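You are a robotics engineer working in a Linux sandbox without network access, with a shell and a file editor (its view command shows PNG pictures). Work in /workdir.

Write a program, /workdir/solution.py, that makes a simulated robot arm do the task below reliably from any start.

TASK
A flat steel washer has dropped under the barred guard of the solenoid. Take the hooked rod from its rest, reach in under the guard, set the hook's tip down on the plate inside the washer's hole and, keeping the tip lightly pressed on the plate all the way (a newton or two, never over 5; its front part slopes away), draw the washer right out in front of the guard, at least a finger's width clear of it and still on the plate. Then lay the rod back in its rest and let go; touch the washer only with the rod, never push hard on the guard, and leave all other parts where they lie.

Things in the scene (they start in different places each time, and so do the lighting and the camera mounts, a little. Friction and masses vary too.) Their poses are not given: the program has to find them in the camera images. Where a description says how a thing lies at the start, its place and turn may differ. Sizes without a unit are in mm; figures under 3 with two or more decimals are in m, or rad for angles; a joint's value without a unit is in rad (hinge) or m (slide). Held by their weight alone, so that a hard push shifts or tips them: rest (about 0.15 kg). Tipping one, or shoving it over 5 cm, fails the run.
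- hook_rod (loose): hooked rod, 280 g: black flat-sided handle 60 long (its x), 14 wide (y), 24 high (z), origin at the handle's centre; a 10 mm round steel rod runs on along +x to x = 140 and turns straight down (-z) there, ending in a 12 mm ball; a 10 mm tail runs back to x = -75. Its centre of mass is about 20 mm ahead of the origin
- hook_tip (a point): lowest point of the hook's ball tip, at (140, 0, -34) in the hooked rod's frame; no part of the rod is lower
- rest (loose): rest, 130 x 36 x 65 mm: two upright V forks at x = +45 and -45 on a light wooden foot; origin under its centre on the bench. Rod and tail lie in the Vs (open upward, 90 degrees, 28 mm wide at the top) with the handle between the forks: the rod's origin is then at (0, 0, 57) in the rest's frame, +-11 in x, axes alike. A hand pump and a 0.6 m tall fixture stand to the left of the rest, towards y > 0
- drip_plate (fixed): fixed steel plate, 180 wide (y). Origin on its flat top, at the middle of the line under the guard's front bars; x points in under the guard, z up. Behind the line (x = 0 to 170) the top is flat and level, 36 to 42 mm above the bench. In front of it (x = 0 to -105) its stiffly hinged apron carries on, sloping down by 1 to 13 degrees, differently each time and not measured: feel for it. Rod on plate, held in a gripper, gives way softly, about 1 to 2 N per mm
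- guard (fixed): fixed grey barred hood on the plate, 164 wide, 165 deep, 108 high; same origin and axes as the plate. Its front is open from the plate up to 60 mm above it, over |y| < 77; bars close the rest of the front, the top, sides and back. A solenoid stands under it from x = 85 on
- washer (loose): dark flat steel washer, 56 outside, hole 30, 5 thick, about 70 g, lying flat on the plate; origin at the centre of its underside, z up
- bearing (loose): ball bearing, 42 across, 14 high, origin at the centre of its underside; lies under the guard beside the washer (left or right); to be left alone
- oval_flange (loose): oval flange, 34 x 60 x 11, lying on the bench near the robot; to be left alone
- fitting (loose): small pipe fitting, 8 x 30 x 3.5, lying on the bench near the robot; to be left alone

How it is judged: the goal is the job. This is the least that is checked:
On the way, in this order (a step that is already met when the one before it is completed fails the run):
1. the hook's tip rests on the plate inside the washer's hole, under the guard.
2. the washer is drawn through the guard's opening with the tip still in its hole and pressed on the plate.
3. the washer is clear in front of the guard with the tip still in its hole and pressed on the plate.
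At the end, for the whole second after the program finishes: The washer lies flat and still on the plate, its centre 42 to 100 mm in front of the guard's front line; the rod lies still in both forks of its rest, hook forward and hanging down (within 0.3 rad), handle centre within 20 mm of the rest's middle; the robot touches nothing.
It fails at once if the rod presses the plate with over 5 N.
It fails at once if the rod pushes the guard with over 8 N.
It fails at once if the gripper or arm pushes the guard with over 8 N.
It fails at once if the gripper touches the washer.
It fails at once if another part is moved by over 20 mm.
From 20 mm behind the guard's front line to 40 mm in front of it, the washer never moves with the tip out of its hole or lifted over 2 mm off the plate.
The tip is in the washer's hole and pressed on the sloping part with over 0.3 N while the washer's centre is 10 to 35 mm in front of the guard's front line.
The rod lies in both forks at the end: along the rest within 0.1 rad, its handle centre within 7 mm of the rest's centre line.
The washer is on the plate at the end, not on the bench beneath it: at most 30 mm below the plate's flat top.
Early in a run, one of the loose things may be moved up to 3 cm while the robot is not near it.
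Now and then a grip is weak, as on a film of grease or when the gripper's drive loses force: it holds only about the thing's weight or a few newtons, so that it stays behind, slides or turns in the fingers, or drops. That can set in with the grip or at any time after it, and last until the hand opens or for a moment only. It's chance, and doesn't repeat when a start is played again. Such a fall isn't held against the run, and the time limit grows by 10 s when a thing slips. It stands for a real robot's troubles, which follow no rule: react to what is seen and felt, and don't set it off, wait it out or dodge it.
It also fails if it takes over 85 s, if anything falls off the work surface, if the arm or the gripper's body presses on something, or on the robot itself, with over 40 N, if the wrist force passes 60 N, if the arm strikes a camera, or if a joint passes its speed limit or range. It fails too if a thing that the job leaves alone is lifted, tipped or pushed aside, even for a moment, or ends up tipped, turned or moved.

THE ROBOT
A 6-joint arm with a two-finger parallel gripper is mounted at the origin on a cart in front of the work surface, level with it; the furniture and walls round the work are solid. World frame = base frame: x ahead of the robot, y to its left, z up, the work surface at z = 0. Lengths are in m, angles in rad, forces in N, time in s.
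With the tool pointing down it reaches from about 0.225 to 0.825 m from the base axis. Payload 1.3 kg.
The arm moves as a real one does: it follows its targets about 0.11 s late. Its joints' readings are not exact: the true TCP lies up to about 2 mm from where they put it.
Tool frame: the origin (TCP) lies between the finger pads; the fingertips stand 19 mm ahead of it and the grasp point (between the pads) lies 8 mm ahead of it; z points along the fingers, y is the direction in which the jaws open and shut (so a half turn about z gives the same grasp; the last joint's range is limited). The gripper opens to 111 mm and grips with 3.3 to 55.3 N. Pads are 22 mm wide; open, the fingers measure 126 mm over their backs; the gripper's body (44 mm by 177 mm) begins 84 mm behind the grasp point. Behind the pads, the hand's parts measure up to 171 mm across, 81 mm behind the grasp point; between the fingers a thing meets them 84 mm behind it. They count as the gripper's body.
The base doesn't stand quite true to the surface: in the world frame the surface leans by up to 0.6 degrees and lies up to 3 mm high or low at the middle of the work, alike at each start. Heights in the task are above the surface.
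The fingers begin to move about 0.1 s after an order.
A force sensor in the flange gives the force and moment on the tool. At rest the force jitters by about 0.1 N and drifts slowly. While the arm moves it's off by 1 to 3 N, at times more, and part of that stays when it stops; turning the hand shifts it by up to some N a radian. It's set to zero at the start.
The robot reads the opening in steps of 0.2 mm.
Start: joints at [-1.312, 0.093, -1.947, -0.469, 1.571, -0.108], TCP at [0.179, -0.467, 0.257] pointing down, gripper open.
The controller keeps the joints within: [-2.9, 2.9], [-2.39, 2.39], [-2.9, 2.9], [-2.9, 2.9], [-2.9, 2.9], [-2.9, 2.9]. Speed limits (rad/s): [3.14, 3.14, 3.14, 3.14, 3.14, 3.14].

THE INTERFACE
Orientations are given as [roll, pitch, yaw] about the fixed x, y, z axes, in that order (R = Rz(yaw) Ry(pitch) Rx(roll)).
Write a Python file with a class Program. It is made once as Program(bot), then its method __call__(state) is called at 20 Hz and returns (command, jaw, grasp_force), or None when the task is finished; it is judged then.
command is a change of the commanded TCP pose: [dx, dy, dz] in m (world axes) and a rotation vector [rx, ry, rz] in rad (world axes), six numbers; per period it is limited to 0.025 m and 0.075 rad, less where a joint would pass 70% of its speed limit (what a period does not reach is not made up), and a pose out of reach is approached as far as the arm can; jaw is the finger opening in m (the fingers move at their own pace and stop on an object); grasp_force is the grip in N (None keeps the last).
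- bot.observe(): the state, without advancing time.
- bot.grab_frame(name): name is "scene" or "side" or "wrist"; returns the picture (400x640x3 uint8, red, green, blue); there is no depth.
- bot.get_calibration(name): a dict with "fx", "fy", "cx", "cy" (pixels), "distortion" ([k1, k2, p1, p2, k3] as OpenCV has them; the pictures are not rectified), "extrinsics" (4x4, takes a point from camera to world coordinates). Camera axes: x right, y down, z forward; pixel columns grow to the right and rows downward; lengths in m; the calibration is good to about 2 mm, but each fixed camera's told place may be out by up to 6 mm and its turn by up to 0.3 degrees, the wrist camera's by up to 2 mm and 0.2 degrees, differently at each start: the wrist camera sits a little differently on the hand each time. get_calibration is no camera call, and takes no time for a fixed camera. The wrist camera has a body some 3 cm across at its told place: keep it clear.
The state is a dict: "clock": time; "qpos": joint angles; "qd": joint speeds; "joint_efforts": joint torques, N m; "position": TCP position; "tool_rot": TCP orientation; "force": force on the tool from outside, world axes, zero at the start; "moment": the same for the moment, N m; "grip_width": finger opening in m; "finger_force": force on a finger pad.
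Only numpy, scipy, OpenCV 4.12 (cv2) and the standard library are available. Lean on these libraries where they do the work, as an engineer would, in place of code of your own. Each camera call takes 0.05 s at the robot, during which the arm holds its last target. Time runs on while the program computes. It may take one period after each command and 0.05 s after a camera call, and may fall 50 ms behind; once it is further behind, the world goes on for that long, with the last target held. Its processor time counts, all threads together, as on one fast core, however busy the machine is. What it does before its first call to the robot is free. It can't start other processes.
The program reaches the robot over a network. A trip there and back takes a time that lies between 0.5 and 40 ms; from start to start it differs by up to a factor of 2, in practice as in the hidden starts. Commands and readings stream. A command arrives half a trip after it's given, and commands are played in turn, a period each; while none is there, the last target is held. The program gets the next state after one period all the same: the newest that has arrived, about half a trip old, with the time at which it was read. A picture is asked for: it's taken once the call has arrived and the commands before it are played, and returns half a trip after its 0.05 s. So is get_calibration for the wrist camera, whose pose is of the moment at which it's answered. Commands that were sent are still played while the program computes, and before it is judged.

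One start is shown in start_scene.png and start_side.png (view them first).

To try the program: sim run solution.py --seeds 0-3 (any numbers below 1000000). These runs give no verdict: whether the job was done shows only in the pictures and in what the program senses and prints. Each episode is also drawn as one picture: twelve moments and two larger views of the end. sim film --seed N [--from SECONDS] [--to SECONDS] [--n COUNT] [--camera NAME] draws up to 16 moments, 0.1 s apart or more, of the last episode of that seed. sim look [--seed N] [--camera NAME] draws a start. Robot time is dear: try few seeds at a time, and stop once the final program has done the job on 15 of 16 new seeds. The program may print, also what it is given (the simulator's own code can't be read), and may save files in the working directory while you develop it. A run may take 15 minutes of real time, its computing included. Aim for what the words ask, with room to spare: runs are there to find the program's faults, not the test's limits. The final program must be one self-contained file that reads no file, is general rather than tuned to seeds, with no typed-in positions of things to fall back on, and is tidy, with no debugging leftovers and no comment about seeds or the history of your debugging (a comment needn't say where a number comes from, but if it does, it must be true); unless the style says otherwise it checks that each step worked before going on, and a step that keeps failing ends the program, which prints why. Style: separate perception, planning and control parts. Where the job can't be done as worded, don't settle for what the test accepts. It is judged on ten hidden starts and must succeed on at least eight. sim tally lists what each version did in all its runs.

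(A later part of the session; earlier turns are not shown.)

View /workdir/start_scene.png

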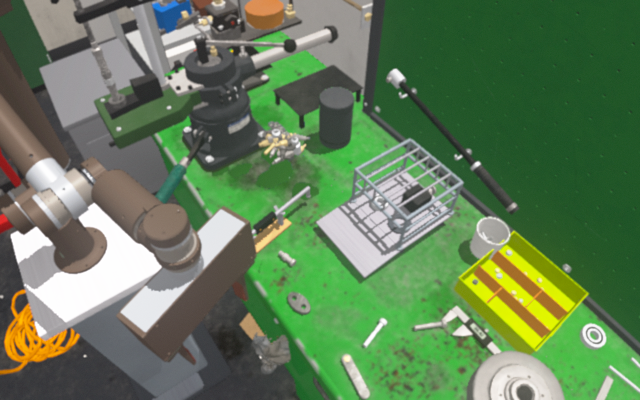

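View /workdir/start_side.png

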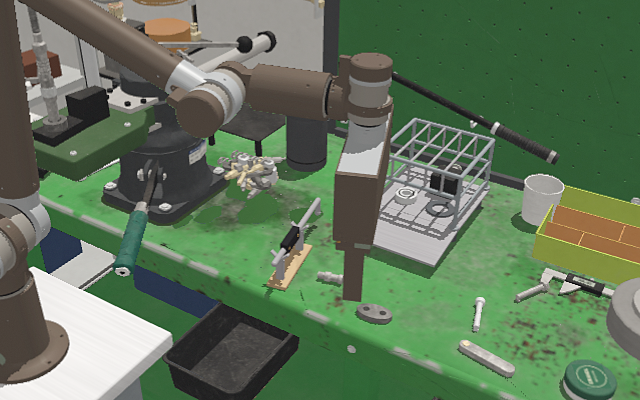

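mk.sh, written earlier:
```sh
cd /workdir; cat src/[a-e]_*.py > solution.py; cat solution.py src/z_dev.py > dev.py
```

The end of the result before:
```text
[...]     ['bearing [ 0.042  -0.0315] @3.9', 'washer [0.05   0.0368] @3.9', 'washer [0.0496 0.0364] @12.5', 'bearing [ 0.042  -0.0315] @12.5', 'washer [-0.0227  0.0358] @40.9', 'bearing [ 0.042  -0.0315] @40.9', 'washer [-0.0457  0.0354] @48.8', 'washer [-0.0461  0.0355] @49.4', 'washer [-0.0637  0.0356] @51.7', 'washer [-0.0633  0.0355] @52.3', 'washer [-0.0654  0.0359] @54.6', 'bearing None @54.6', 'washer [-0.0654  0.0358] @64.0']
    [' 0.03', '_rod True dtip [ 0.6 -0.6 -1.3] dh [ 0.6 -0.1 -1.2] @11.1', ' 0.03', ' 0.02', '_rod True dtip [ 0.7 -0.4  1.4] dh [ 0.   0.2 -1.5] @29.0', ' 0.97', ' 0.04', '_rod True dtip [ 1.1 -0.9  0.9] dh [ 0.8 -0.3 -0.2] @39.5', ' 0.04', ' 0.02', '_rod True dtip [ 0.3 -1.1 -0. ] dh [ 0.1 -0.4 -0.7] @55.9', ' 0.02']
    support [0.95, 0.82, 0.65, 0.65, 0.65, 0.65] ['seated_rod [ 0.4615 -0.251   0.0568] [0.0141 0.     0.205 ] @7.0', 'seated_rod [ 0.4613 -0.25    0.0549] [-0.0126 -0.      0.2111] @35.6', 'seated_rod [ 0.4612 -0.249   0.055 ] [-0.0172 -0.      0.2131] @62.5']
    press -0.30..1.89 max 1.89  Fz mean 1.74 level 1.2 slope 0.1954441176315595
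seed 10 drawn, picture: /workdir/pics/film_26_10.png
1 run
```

```bash
cd /workdir && sh mk.sh; grep -n -i "DBG\|seed" solution.py; awk 'length>110' solution.py | wc -l; wc -l solution.py; sim run solution.py --seeds 100-103
```

```text
0
1326 solution.py
seed 100: ran (45.53 s, 0.97 s of it while the program computed)
  peaks (forces smoothed over 0.04 s; joint_speed as a share of its limit): {'wrist_N': 3.88, 'joint_speed': 0.3}
  printed:
     30.1 s  drawn with 1.3 to 1.8 N on the tip, down a slope of 2.6 degrees
     44.1 s  done: the washer's centre is 65 mm in front of the guard, and the rod is in its rest
seed 101: ran (45.44 s, 0.72 s of it while the program computed)
  peaks (forces smoothed over 0.04 s; joint_speed as a share of its limit): {'wrist_N': 4.14, 'joint_speed': 0.28}
  printed:
     30.6 s  drawn with 1.3 to 1.9 N on the tip, down a slope of 10.7 degrees
     44.0 s  done: the washer's centre is 66 mm in front of the guard, and the rod is in its rest
seed 102: ran (61.64 s, 1.02 s of it while the program computed)
  peaks (forces smoothed over 0.04 s; joint_speed as a share of its limit): {'wrist_N': 3.91, 'joint_speed': 0.29}
  printed:
     12.7 s  the handle has shifted in the fingers
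     46.8 s  drawn with 1.4 to 1.8 N on the tip, down a slope of 6.8 degrees
     60.2 s  done: the washer's centre is 65 mm in front of the guard, and the rod is in its rest
seed 103: ran (44.74 s, 0.75 s of it while the program computed)
  peaks (forces smoothed over 0.04 s; joint_speed as a share of its limit): {'wrist_N': 4.01, 'joint_speed': 0.22}
  printed:
     30.2 s  drawn with 1.3 to 1.8 N on the tip, down a slope of 1.2 degrees
     43.3 s  done: the washer's centre is 66 mm in front of the guard, and the rod is in its rest
seed 100 drawn, picture: /workdir/pics/film_30_100.png
seed 101 drawn, picture: /workdir/pics/film_30_101.png
seed 102 drawn, picture: /workdir/pics/film_30_102.png
seed 103 drawn, picture: /workdir/pics/film_30_103.png
4 run
```

View /workdir/pics/film_30_101.png

View /workdir/pics/film_30_102.png

```bash
cd /workdir && cat src/e_prog.py
```

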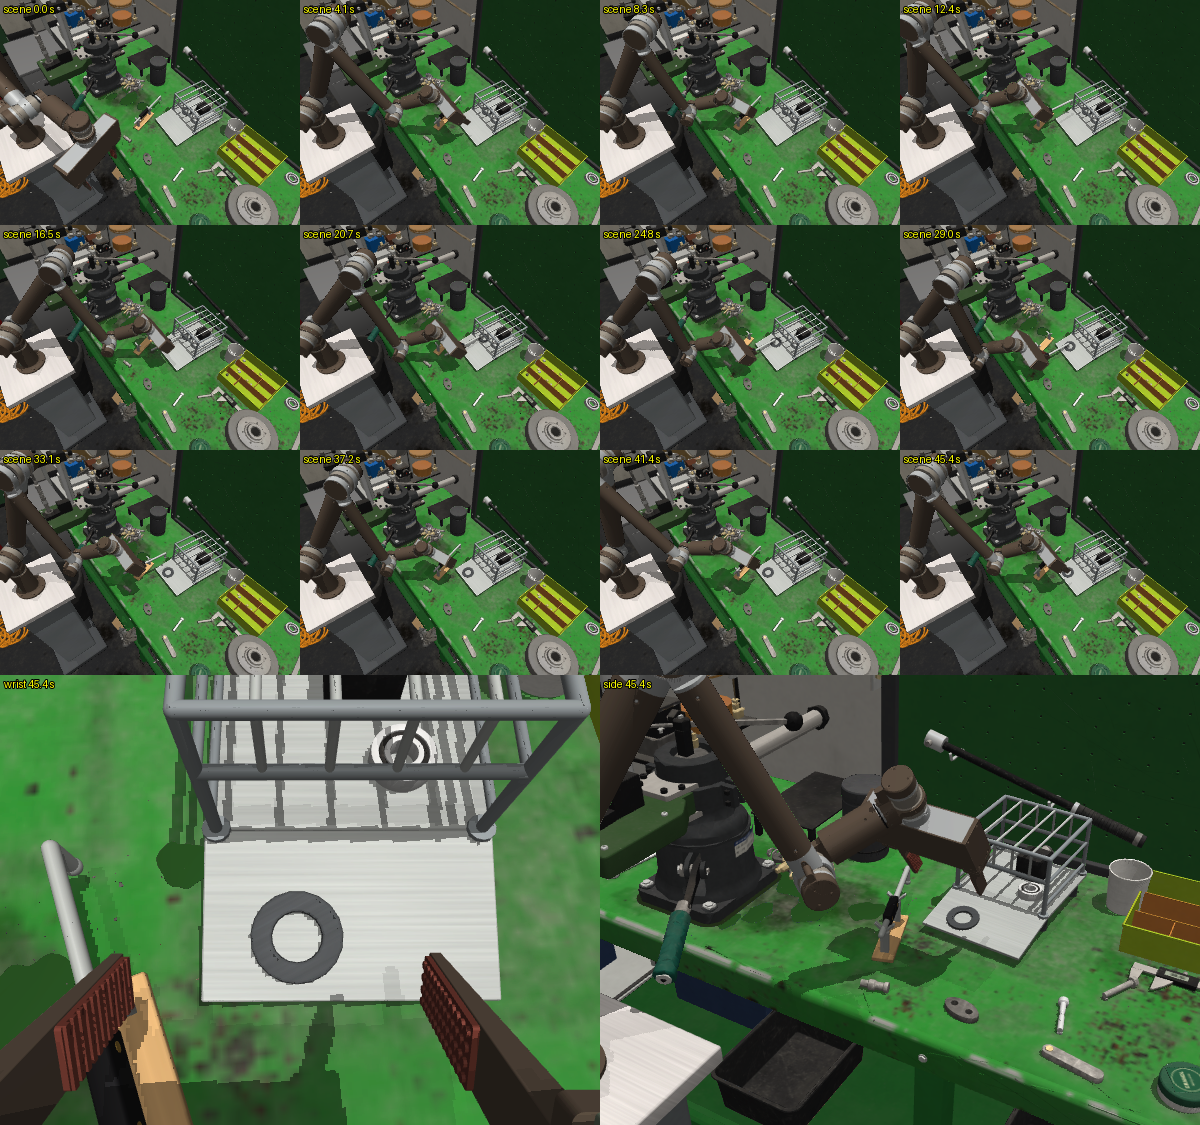

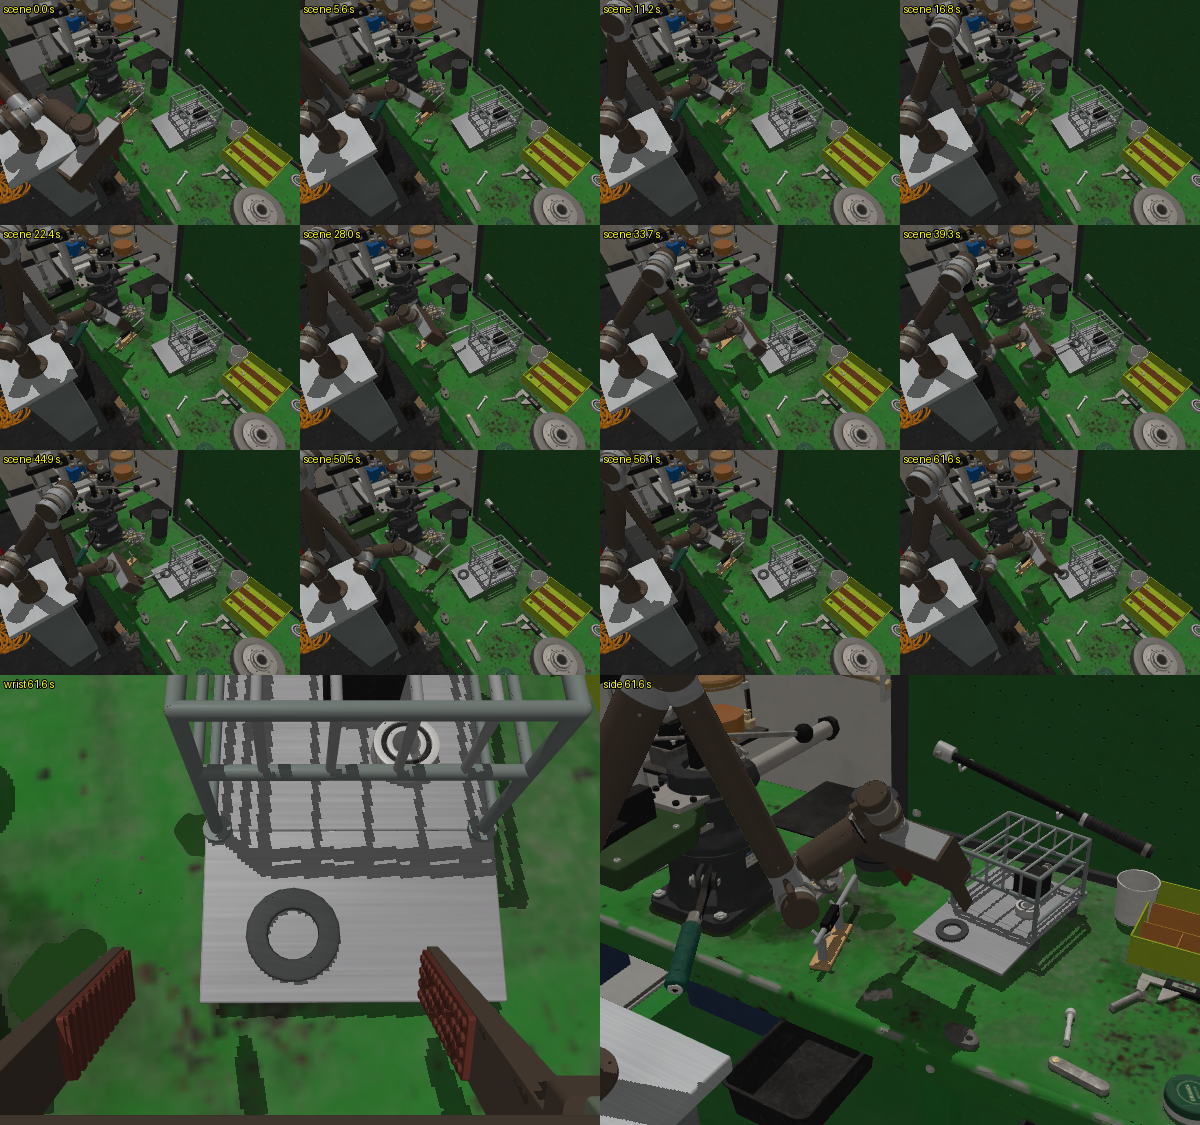

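```text
# ======================================================================================
# The job
# ======================================================================================
MAX_FAILURES = 6
LAST_LOOK_TIME = 77.0   # after this there is no time left to look the finished job over
WEAK_FORCE = 0.3 * GRIP_FORCE


class Program:
    def __init__(self, bot):
        self.bot = bot
        self.arm = Arm(bot.observe())
        self.plate = self.rest = self.washer = self.bearing = None
        self.grip = None                      # the rod's pose in the hand, while it is held
        self.mark = None                      # shows whether the handle moves in the fingers
        self.grip_sound = False               # held fit for work, and not in doubt
        self.last_place = None                # where the rod was last seen or held, if not at the rest
        self.finished = False
        self.steps = self.job()

    def __call__(self, state):
        self.arm.update(state)
        try:
            trouble = self.grip_trouble()
            command = self.steps.throw(trouble) if trouble else next(self.steps)
        except StopIteration:
            return None
        return command, self.arm.jaw, GRIP_FORCE

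    def job(self):
        failures = 0
        while not self.finished:
            try:
                yield from self.next_step()
            except Impossible as reason:
                self.report(f"giving up: {reason}")
                return
            except StepFailed as failure:
                self.report(failure)
                failures += 1
                if failures >= MAX_FAILURES:
                    self.report("giving up: the steps keep failing")
                    return
                if isinstance(failure, Slipped):
                    self.grip_sound = False
        self.report(f"done: the washer's centre is {-1e3 * self.washer[0]:.0f} mm in front of the guard, "
                    "and the rod is in its rest")

    def next_step(self):
        if self.washer is None:
            return self.study_plate()
        if self.grip is None:
            return self.attend_to_rod()
        if self.grip_sound and not self.washer_is_out():
            return self.draw_washer()
        return self.lay_rod_down()

    # ---- Helpers ----
    def report(self, text):
        print(f"{self.arm.state['clock']:5.1f} s  {text}")

    def washer_is_out(self):
        return self.washer[0] < WASHER_OUT_X

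    def rod(self):
        return self.arm.hand @ self.grip

    def holding(self, rod):
        """The hand pose that gives the held rod a pose."""
        return rod @ inverse(self.grip)

    def route_to(self, goal):
        return route(self.plate, self.grip, self.arm.target, goal)

    def picture(self, camera="wrist"):
        return View(self.bot.grab_frame(camera), self.bot.get_calibration(camera))

    def picture_from(self, *waypoints):
        yield from self.arm.move(*waypoints)
        yield from self.arm.settle()
        return self.picture()

    def past_hand(self, view):
        """A wrist view with the fingers, and what they hold, marked as hidden."""
        view = view.without(self.arm.hand, finger_bars(self.arm.state["grip_width"]))
        return view if self.grip is None else view.without(self.rod(), ROD_BARS)

    def pictures_from(self, viewpoints):
        views = []
        for viewpoint in viewpoints:
            views.append(self.past_hand((yield from self.picture_from(viewpoint))))
        return views

    def grip_trouble(self):
        """What the fingers feel to be wrong with the grip, if anything."""
        if self.grip is None:
            return None
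        if self.arm.state["grip_width"] < 0.008:
            self.last_place, self.grip = self.rod()[:3, 3], None
            return Slipped("the rod has left the fingers")
        if self.grip_sound and self.arm.state["finger_force"] < WEAK_FORCE:
            return Slipped("the fingers have lost their force")
        return None

    def check_grip(self, view):
        if self.mark.has_moved(view):
            raise Slipped("the handle has shifted in the fingers")

    def measure_grip(self, view):
        """Correct the rod's pose in the hand if a view over the bench shows that it has changed."""
        seen, clear = find_held_rod(view, self.arm.hand, self.grip)
        moved = np.linalg.norm(apply(seen, ROD_TIP) - apply(self.grip, ROD_TIP))
        if self.mark.has_moved(view) or (self.grip_sound and clear and moved > 0.004):
            self.grip, self.mark = seen, HandleMark(view, self.arm.hand @ seen)
            self.grip_sound = self.grip_sound and is_working_grip(seen)

    # ---- Steps ----
    def study_plate(self):
        if self.rest is None:
            rough, self.rest = survey([self.picture("scene"), self.picture("side")])
            self.plate = Plate(rough, 0.0)
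        views = yield from self.pictures_from(plate_viewpoints(self.plate.frame))
        self.plate = find_plate(views, self.plate.frame)
        self.bearing = find_bearing(views, self.plate)
        self.washer = find_washer(views, self.plate)
        yield from self.arm.synchronise()

    def attend_to_rod(self):
        """With an empty hand: find the rod, and take it unless the job is seen to be done."""
        rod = yield from self.locate_rod()
        if self.washer_is_out() and is_put_away(rod, self.rest):
            views = yield from self.pictures_from(plate_viewpoints(self.plate.frame)[1:])
            self.washer = find_washer(views, self.plate)
            self.finished = self.washer_is_out()
        else:
            yield from self.take_rod(rod)

    def locate_rod(self):
        arm = self.arm
        if arm.jaw < OPEN:
            yield from arm.set_jaw(OPEN)
        if arm.target[2, 3] < 0.115:
            clear = backed_off(arm.target, 0.035)
            yield from arm.move(clear, at_height(clear, max(clear[2, 3], 0.135)))
        arm.jaw = WIDE_OPEN
        place = self.rest[:3, 3] if self.last_place is None else self.last_place
        try:
            if np.linalg.norm((place - self.rest[:3, 3])[:2]) > 0.04:
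                return find_loose_rod((yield from self.pictures_from(floor_viewpoints(place))), place)
            views = yield from self.pictures_from(rest_viewpoints(self.rest))
            self.rest = find_rest(views, self.rest)
            try:
                return find_seated_rod(views, self.rest)
            except StepFailed:
                return find_loose_rod(views, place)
        except StepFailed:
            with suppress(StepFailed):
                self.last_place, _ = find_handle([self.picture("scene"), self.picture("side")], place, 0.13)
            raise

    def take_rod(self, rod):
        arm = self.arm
        self.last_place = rod[:3, 3]
        seated = lies_in_forks(rod, self.rest)
        grasp = seated_grasp(rod, self.rest) if seated else loose_grasp(rod, self.plate, self.rest[2, 3])
        arm.jaw = OPEN
        yield from arm.move(backed_off(grasp, 0.055), backed_off(grasp, 0.018))
        if (yield from arm.move(grasp, speed=0.04, until=arm.touch_test(8.0, 1.0))):
            raise StepFailed("the fingers meet something on their way to the handle")
        yield from self.close_on(rod)
        if is_under_guard(self.plate, rod):
            yield from arm.move(shifted(arm.target, HOVER * EZ), speed=0.04)
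        if seated:
            yield from self.go_on_from_forks()

    def go_on_from_forks(self):
        """Lift a rod that is held fit for work and wanted for it; roll any other towards hook down."""
        arm = self.arm
        if self.grip_sound and not self.washer_is_out():
            view = yield from self.picture_from(at_height(arm.target, CARRY_HEIGHT))
            self.check_grip(view)
            self.measure_grip(view)
        else:
            seat = self.holding(seat_pose(self.rest, self.grip))
            yield from arm.move(shifted(arm.target, 0.008 * EZ), shifted(seat, 0.008 * EZ))
            yield from self.let_go(seat)

    def close_on(self, rod):
        arm = self.arm
        yield from arm.settle()
        yield from arm.set_jaw(0.0)
        width = arm.state["grip_width"]
        if not 0.011 < width < 0.029:
            raise StepFailed(f"the fingers closed to {1e3 * width:.0f} mm, which is not the handle")
        if arm.state["finger_force"] < WEAK_FORCE:
            raise StepFailed("the fingers have closed without force")
        self.grip = closed_grip(rod, arm.hand, width)
        self.grip_sound = is_working_grip(self.grip)
        self.mark = HandleMark(self.picture(), self.rod())

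    def rise(self):
        """Bring the held rod to carrying height, backing out level if its hook is under the guard."""
        arm, plate = self.arm, self.plate
        if is_under_guard(plate, self.rod()):
            yield from arm.move(short_of_guard(plate, arm.target, self.grip), speed=0.07)
        if arm.target[2, 3] < CARRY_HEIGHT - 0.01:
            yield from arm.move(at_height(arm.target, CARRY_HEIGHT))

    def look_at_washer(self):
        yield from self.rise()
        viewpoint = self.holding(washer_viewpoint(self.plate, self.washer, self.bearing))
        view = yield from self.picture_from(*self.route_to(viewpoint))
        self.washer = find_washer([self.past_hand(view)], self.plate)
        bearing = find_bearing([self.past_hand(view)], self.plate)
        self.bearing = self.bearing if bearing is None else bearing
        return view

    def draw_washer(self):
        arm, plate = self.arm, self.plate
        view = yield from self.look_at_washer()
        if self.washer_is_out():
            return
        self.check_grip(view)
        x, y = self.washer
        over_hole = self.holding(rod_at_tip(plate, x + RUN_IN, y, HOVER, draw_heading(plate, self.rest, y)))
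        yield from arm.move(short_of_guard(plate, over_hole, self.grip), speed=0.12)
        if (yield from arm.move(over_hole, speed=0.06, until=arm.touch_test(4.0, 0.4))):
            raise Slipped("the hook meets something on its way in")
        yield from arm.settle()
        yield from arm.wait(0.3)

        tip = TipControl(arm, plate, self.grip)
        try:
            level = yield from tip.touch_down(x - 0.002)
            if level > 0.0035:
                raise Slipped(f"the tip has come down {1e3 * level:.0f} mm above the plate")
            yield from self.draw_and_park(tip, draw_line(self.washer, self.bearing))
        except StepFailed:
            self.grip_sound = False
            self.washer = np.array([min(self.washer[0], tip.tip()[0] + HOLE_PLAY), y])
            if self.grip is not None:
                yield from arm.wait(0.5)
                yield from tip.lift()
            raise
        self.report(f"drawn with {min(tip.presses):.1f} to {max(tip.presses):.1f} N on the tip, "
                    f"down a slope of {np.degrees(np.arctan(tip.felt_slope())):.1f} degrees")
        yield from tip.lift()
        yield from self.look_at_washer()
        if not self.washer_is_out():
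            raise StepFailed("the washer has not come out with the hook")

    def draw_and_park(self, tip, y):
        """Draw the washer to its goal, and see that it lies there without the tip's help.

        On a steep apron it slides ahead and hangs on the tip. It is then brought to rest, so
        that it sticks, and the tip is eased away from it before it is lifted.
        """
        yield from tip.draw(WASHER_GOAL_X + HOLE_PLAY, y)
        if tip.felt_slope() < SLIDING_GRADE:
            yield from tip.draw(WASHER_GOAL_X - HOLE_PLAY, y)
        for _ in range(10):
            seen = []
            for _ in range(2):
                yield from tip.hold(0.4)
                seen.append(find_washer([self.past_hand(self.picture())], self.plate))
            self.washer = seen[1]
            lead = tip.tip()[0] - self.washer[0]
            if np.linalg.norm(seen[1] - seen[0]) > 0.0006:
                continue
            if abs(lead) > HOLE_RADIUS:
                raise StepFailed("the washer has not come out with the hook")
            if lead > HOLE_PLAY - 0.002:
                if self.washer[0] < WASHER_LAST_X:
                    break
                yield from tip.draw(tip.goal()[0] - 0.004, y, 0.008)
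            elif self.washer[0] > WASHER_GOAL_X + 0.005:
                yield from tip.draw(WASHER_GOAL_X - HOLE_PLAY, y)
            else:
                return
        slope = np.degrees(np.arctan(tip.felt_slope()))
        raise Impossible(f"the washer will not lie still on the {slope:.1f} degree apron; "
                         "the tip stays in it so that it does not slide off")

    def lay_rod_down(self):
        arm = self.arm
        height = CARRY_HEIGHT + (0.01 if self.grip_sound else 0.03)
        carried = not is_over_rest(self.rod(), self.rest)
        if carried:
            yield from self.rise()
            beside = short_of_guard(self.plate, hand_pose(self.rest, (-0.035, -0.085, height)), self.grip)
            view = yield from self.picture_from(*self.route_to(beside))
            try:
                self.rest = find_rest([self.past_hand(view)], self.rest)
            except StepFailed as failure:
                self.report(f"{failure}; going by where it was last seen")
        above = self.holding(seat_pose(self.rest, self.grip, height - ROD_SEAT))
        view = yield from self.picture_from(*(self.route_to(above) if carried else [above]))
        self.measure_grip(view)
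        seat = self.holding(seat_pose(self.rest, self.grip))
        yield from arm.move(shifted(seat, 0.05 * EZ), shifted(seat, 0.014 * EZ), speed=0.13)
        yield from self.let_go(seat)

    def let_go(self, seat):
        """Lower the rod into the forks and open. If it lies rolled, grip it afresh and roll it on."""
        arm = self.arm
        yield from arm.wait(0.2)
        yield from arm.move(seat, speed=0.02, until=arm.touch_test(3.0, 0.25))
        yield from arm.settle()
        rod = self.rod()
        self.grip = self.last_place = None
        yield from arm.set_jaw(OPEN)
        if lies_in_forks(rod, self.rest) and not is_put_away(rod, self.rest):
            yield from arm.move(seated_grasp(rod, self.rest))
            yield from self.close_on(rod)
            yield from self.go_on_from_forks()
        elif self.washer_is_out() and is_put_away(rod, self.rest) and arm.state["clock"] > LAST_LOOK_TIME:
            yield from arm.move(backed_off(arm.target, 0.04))
            self.report("no time for a last look at rod and washer")
            self.finished = True
```

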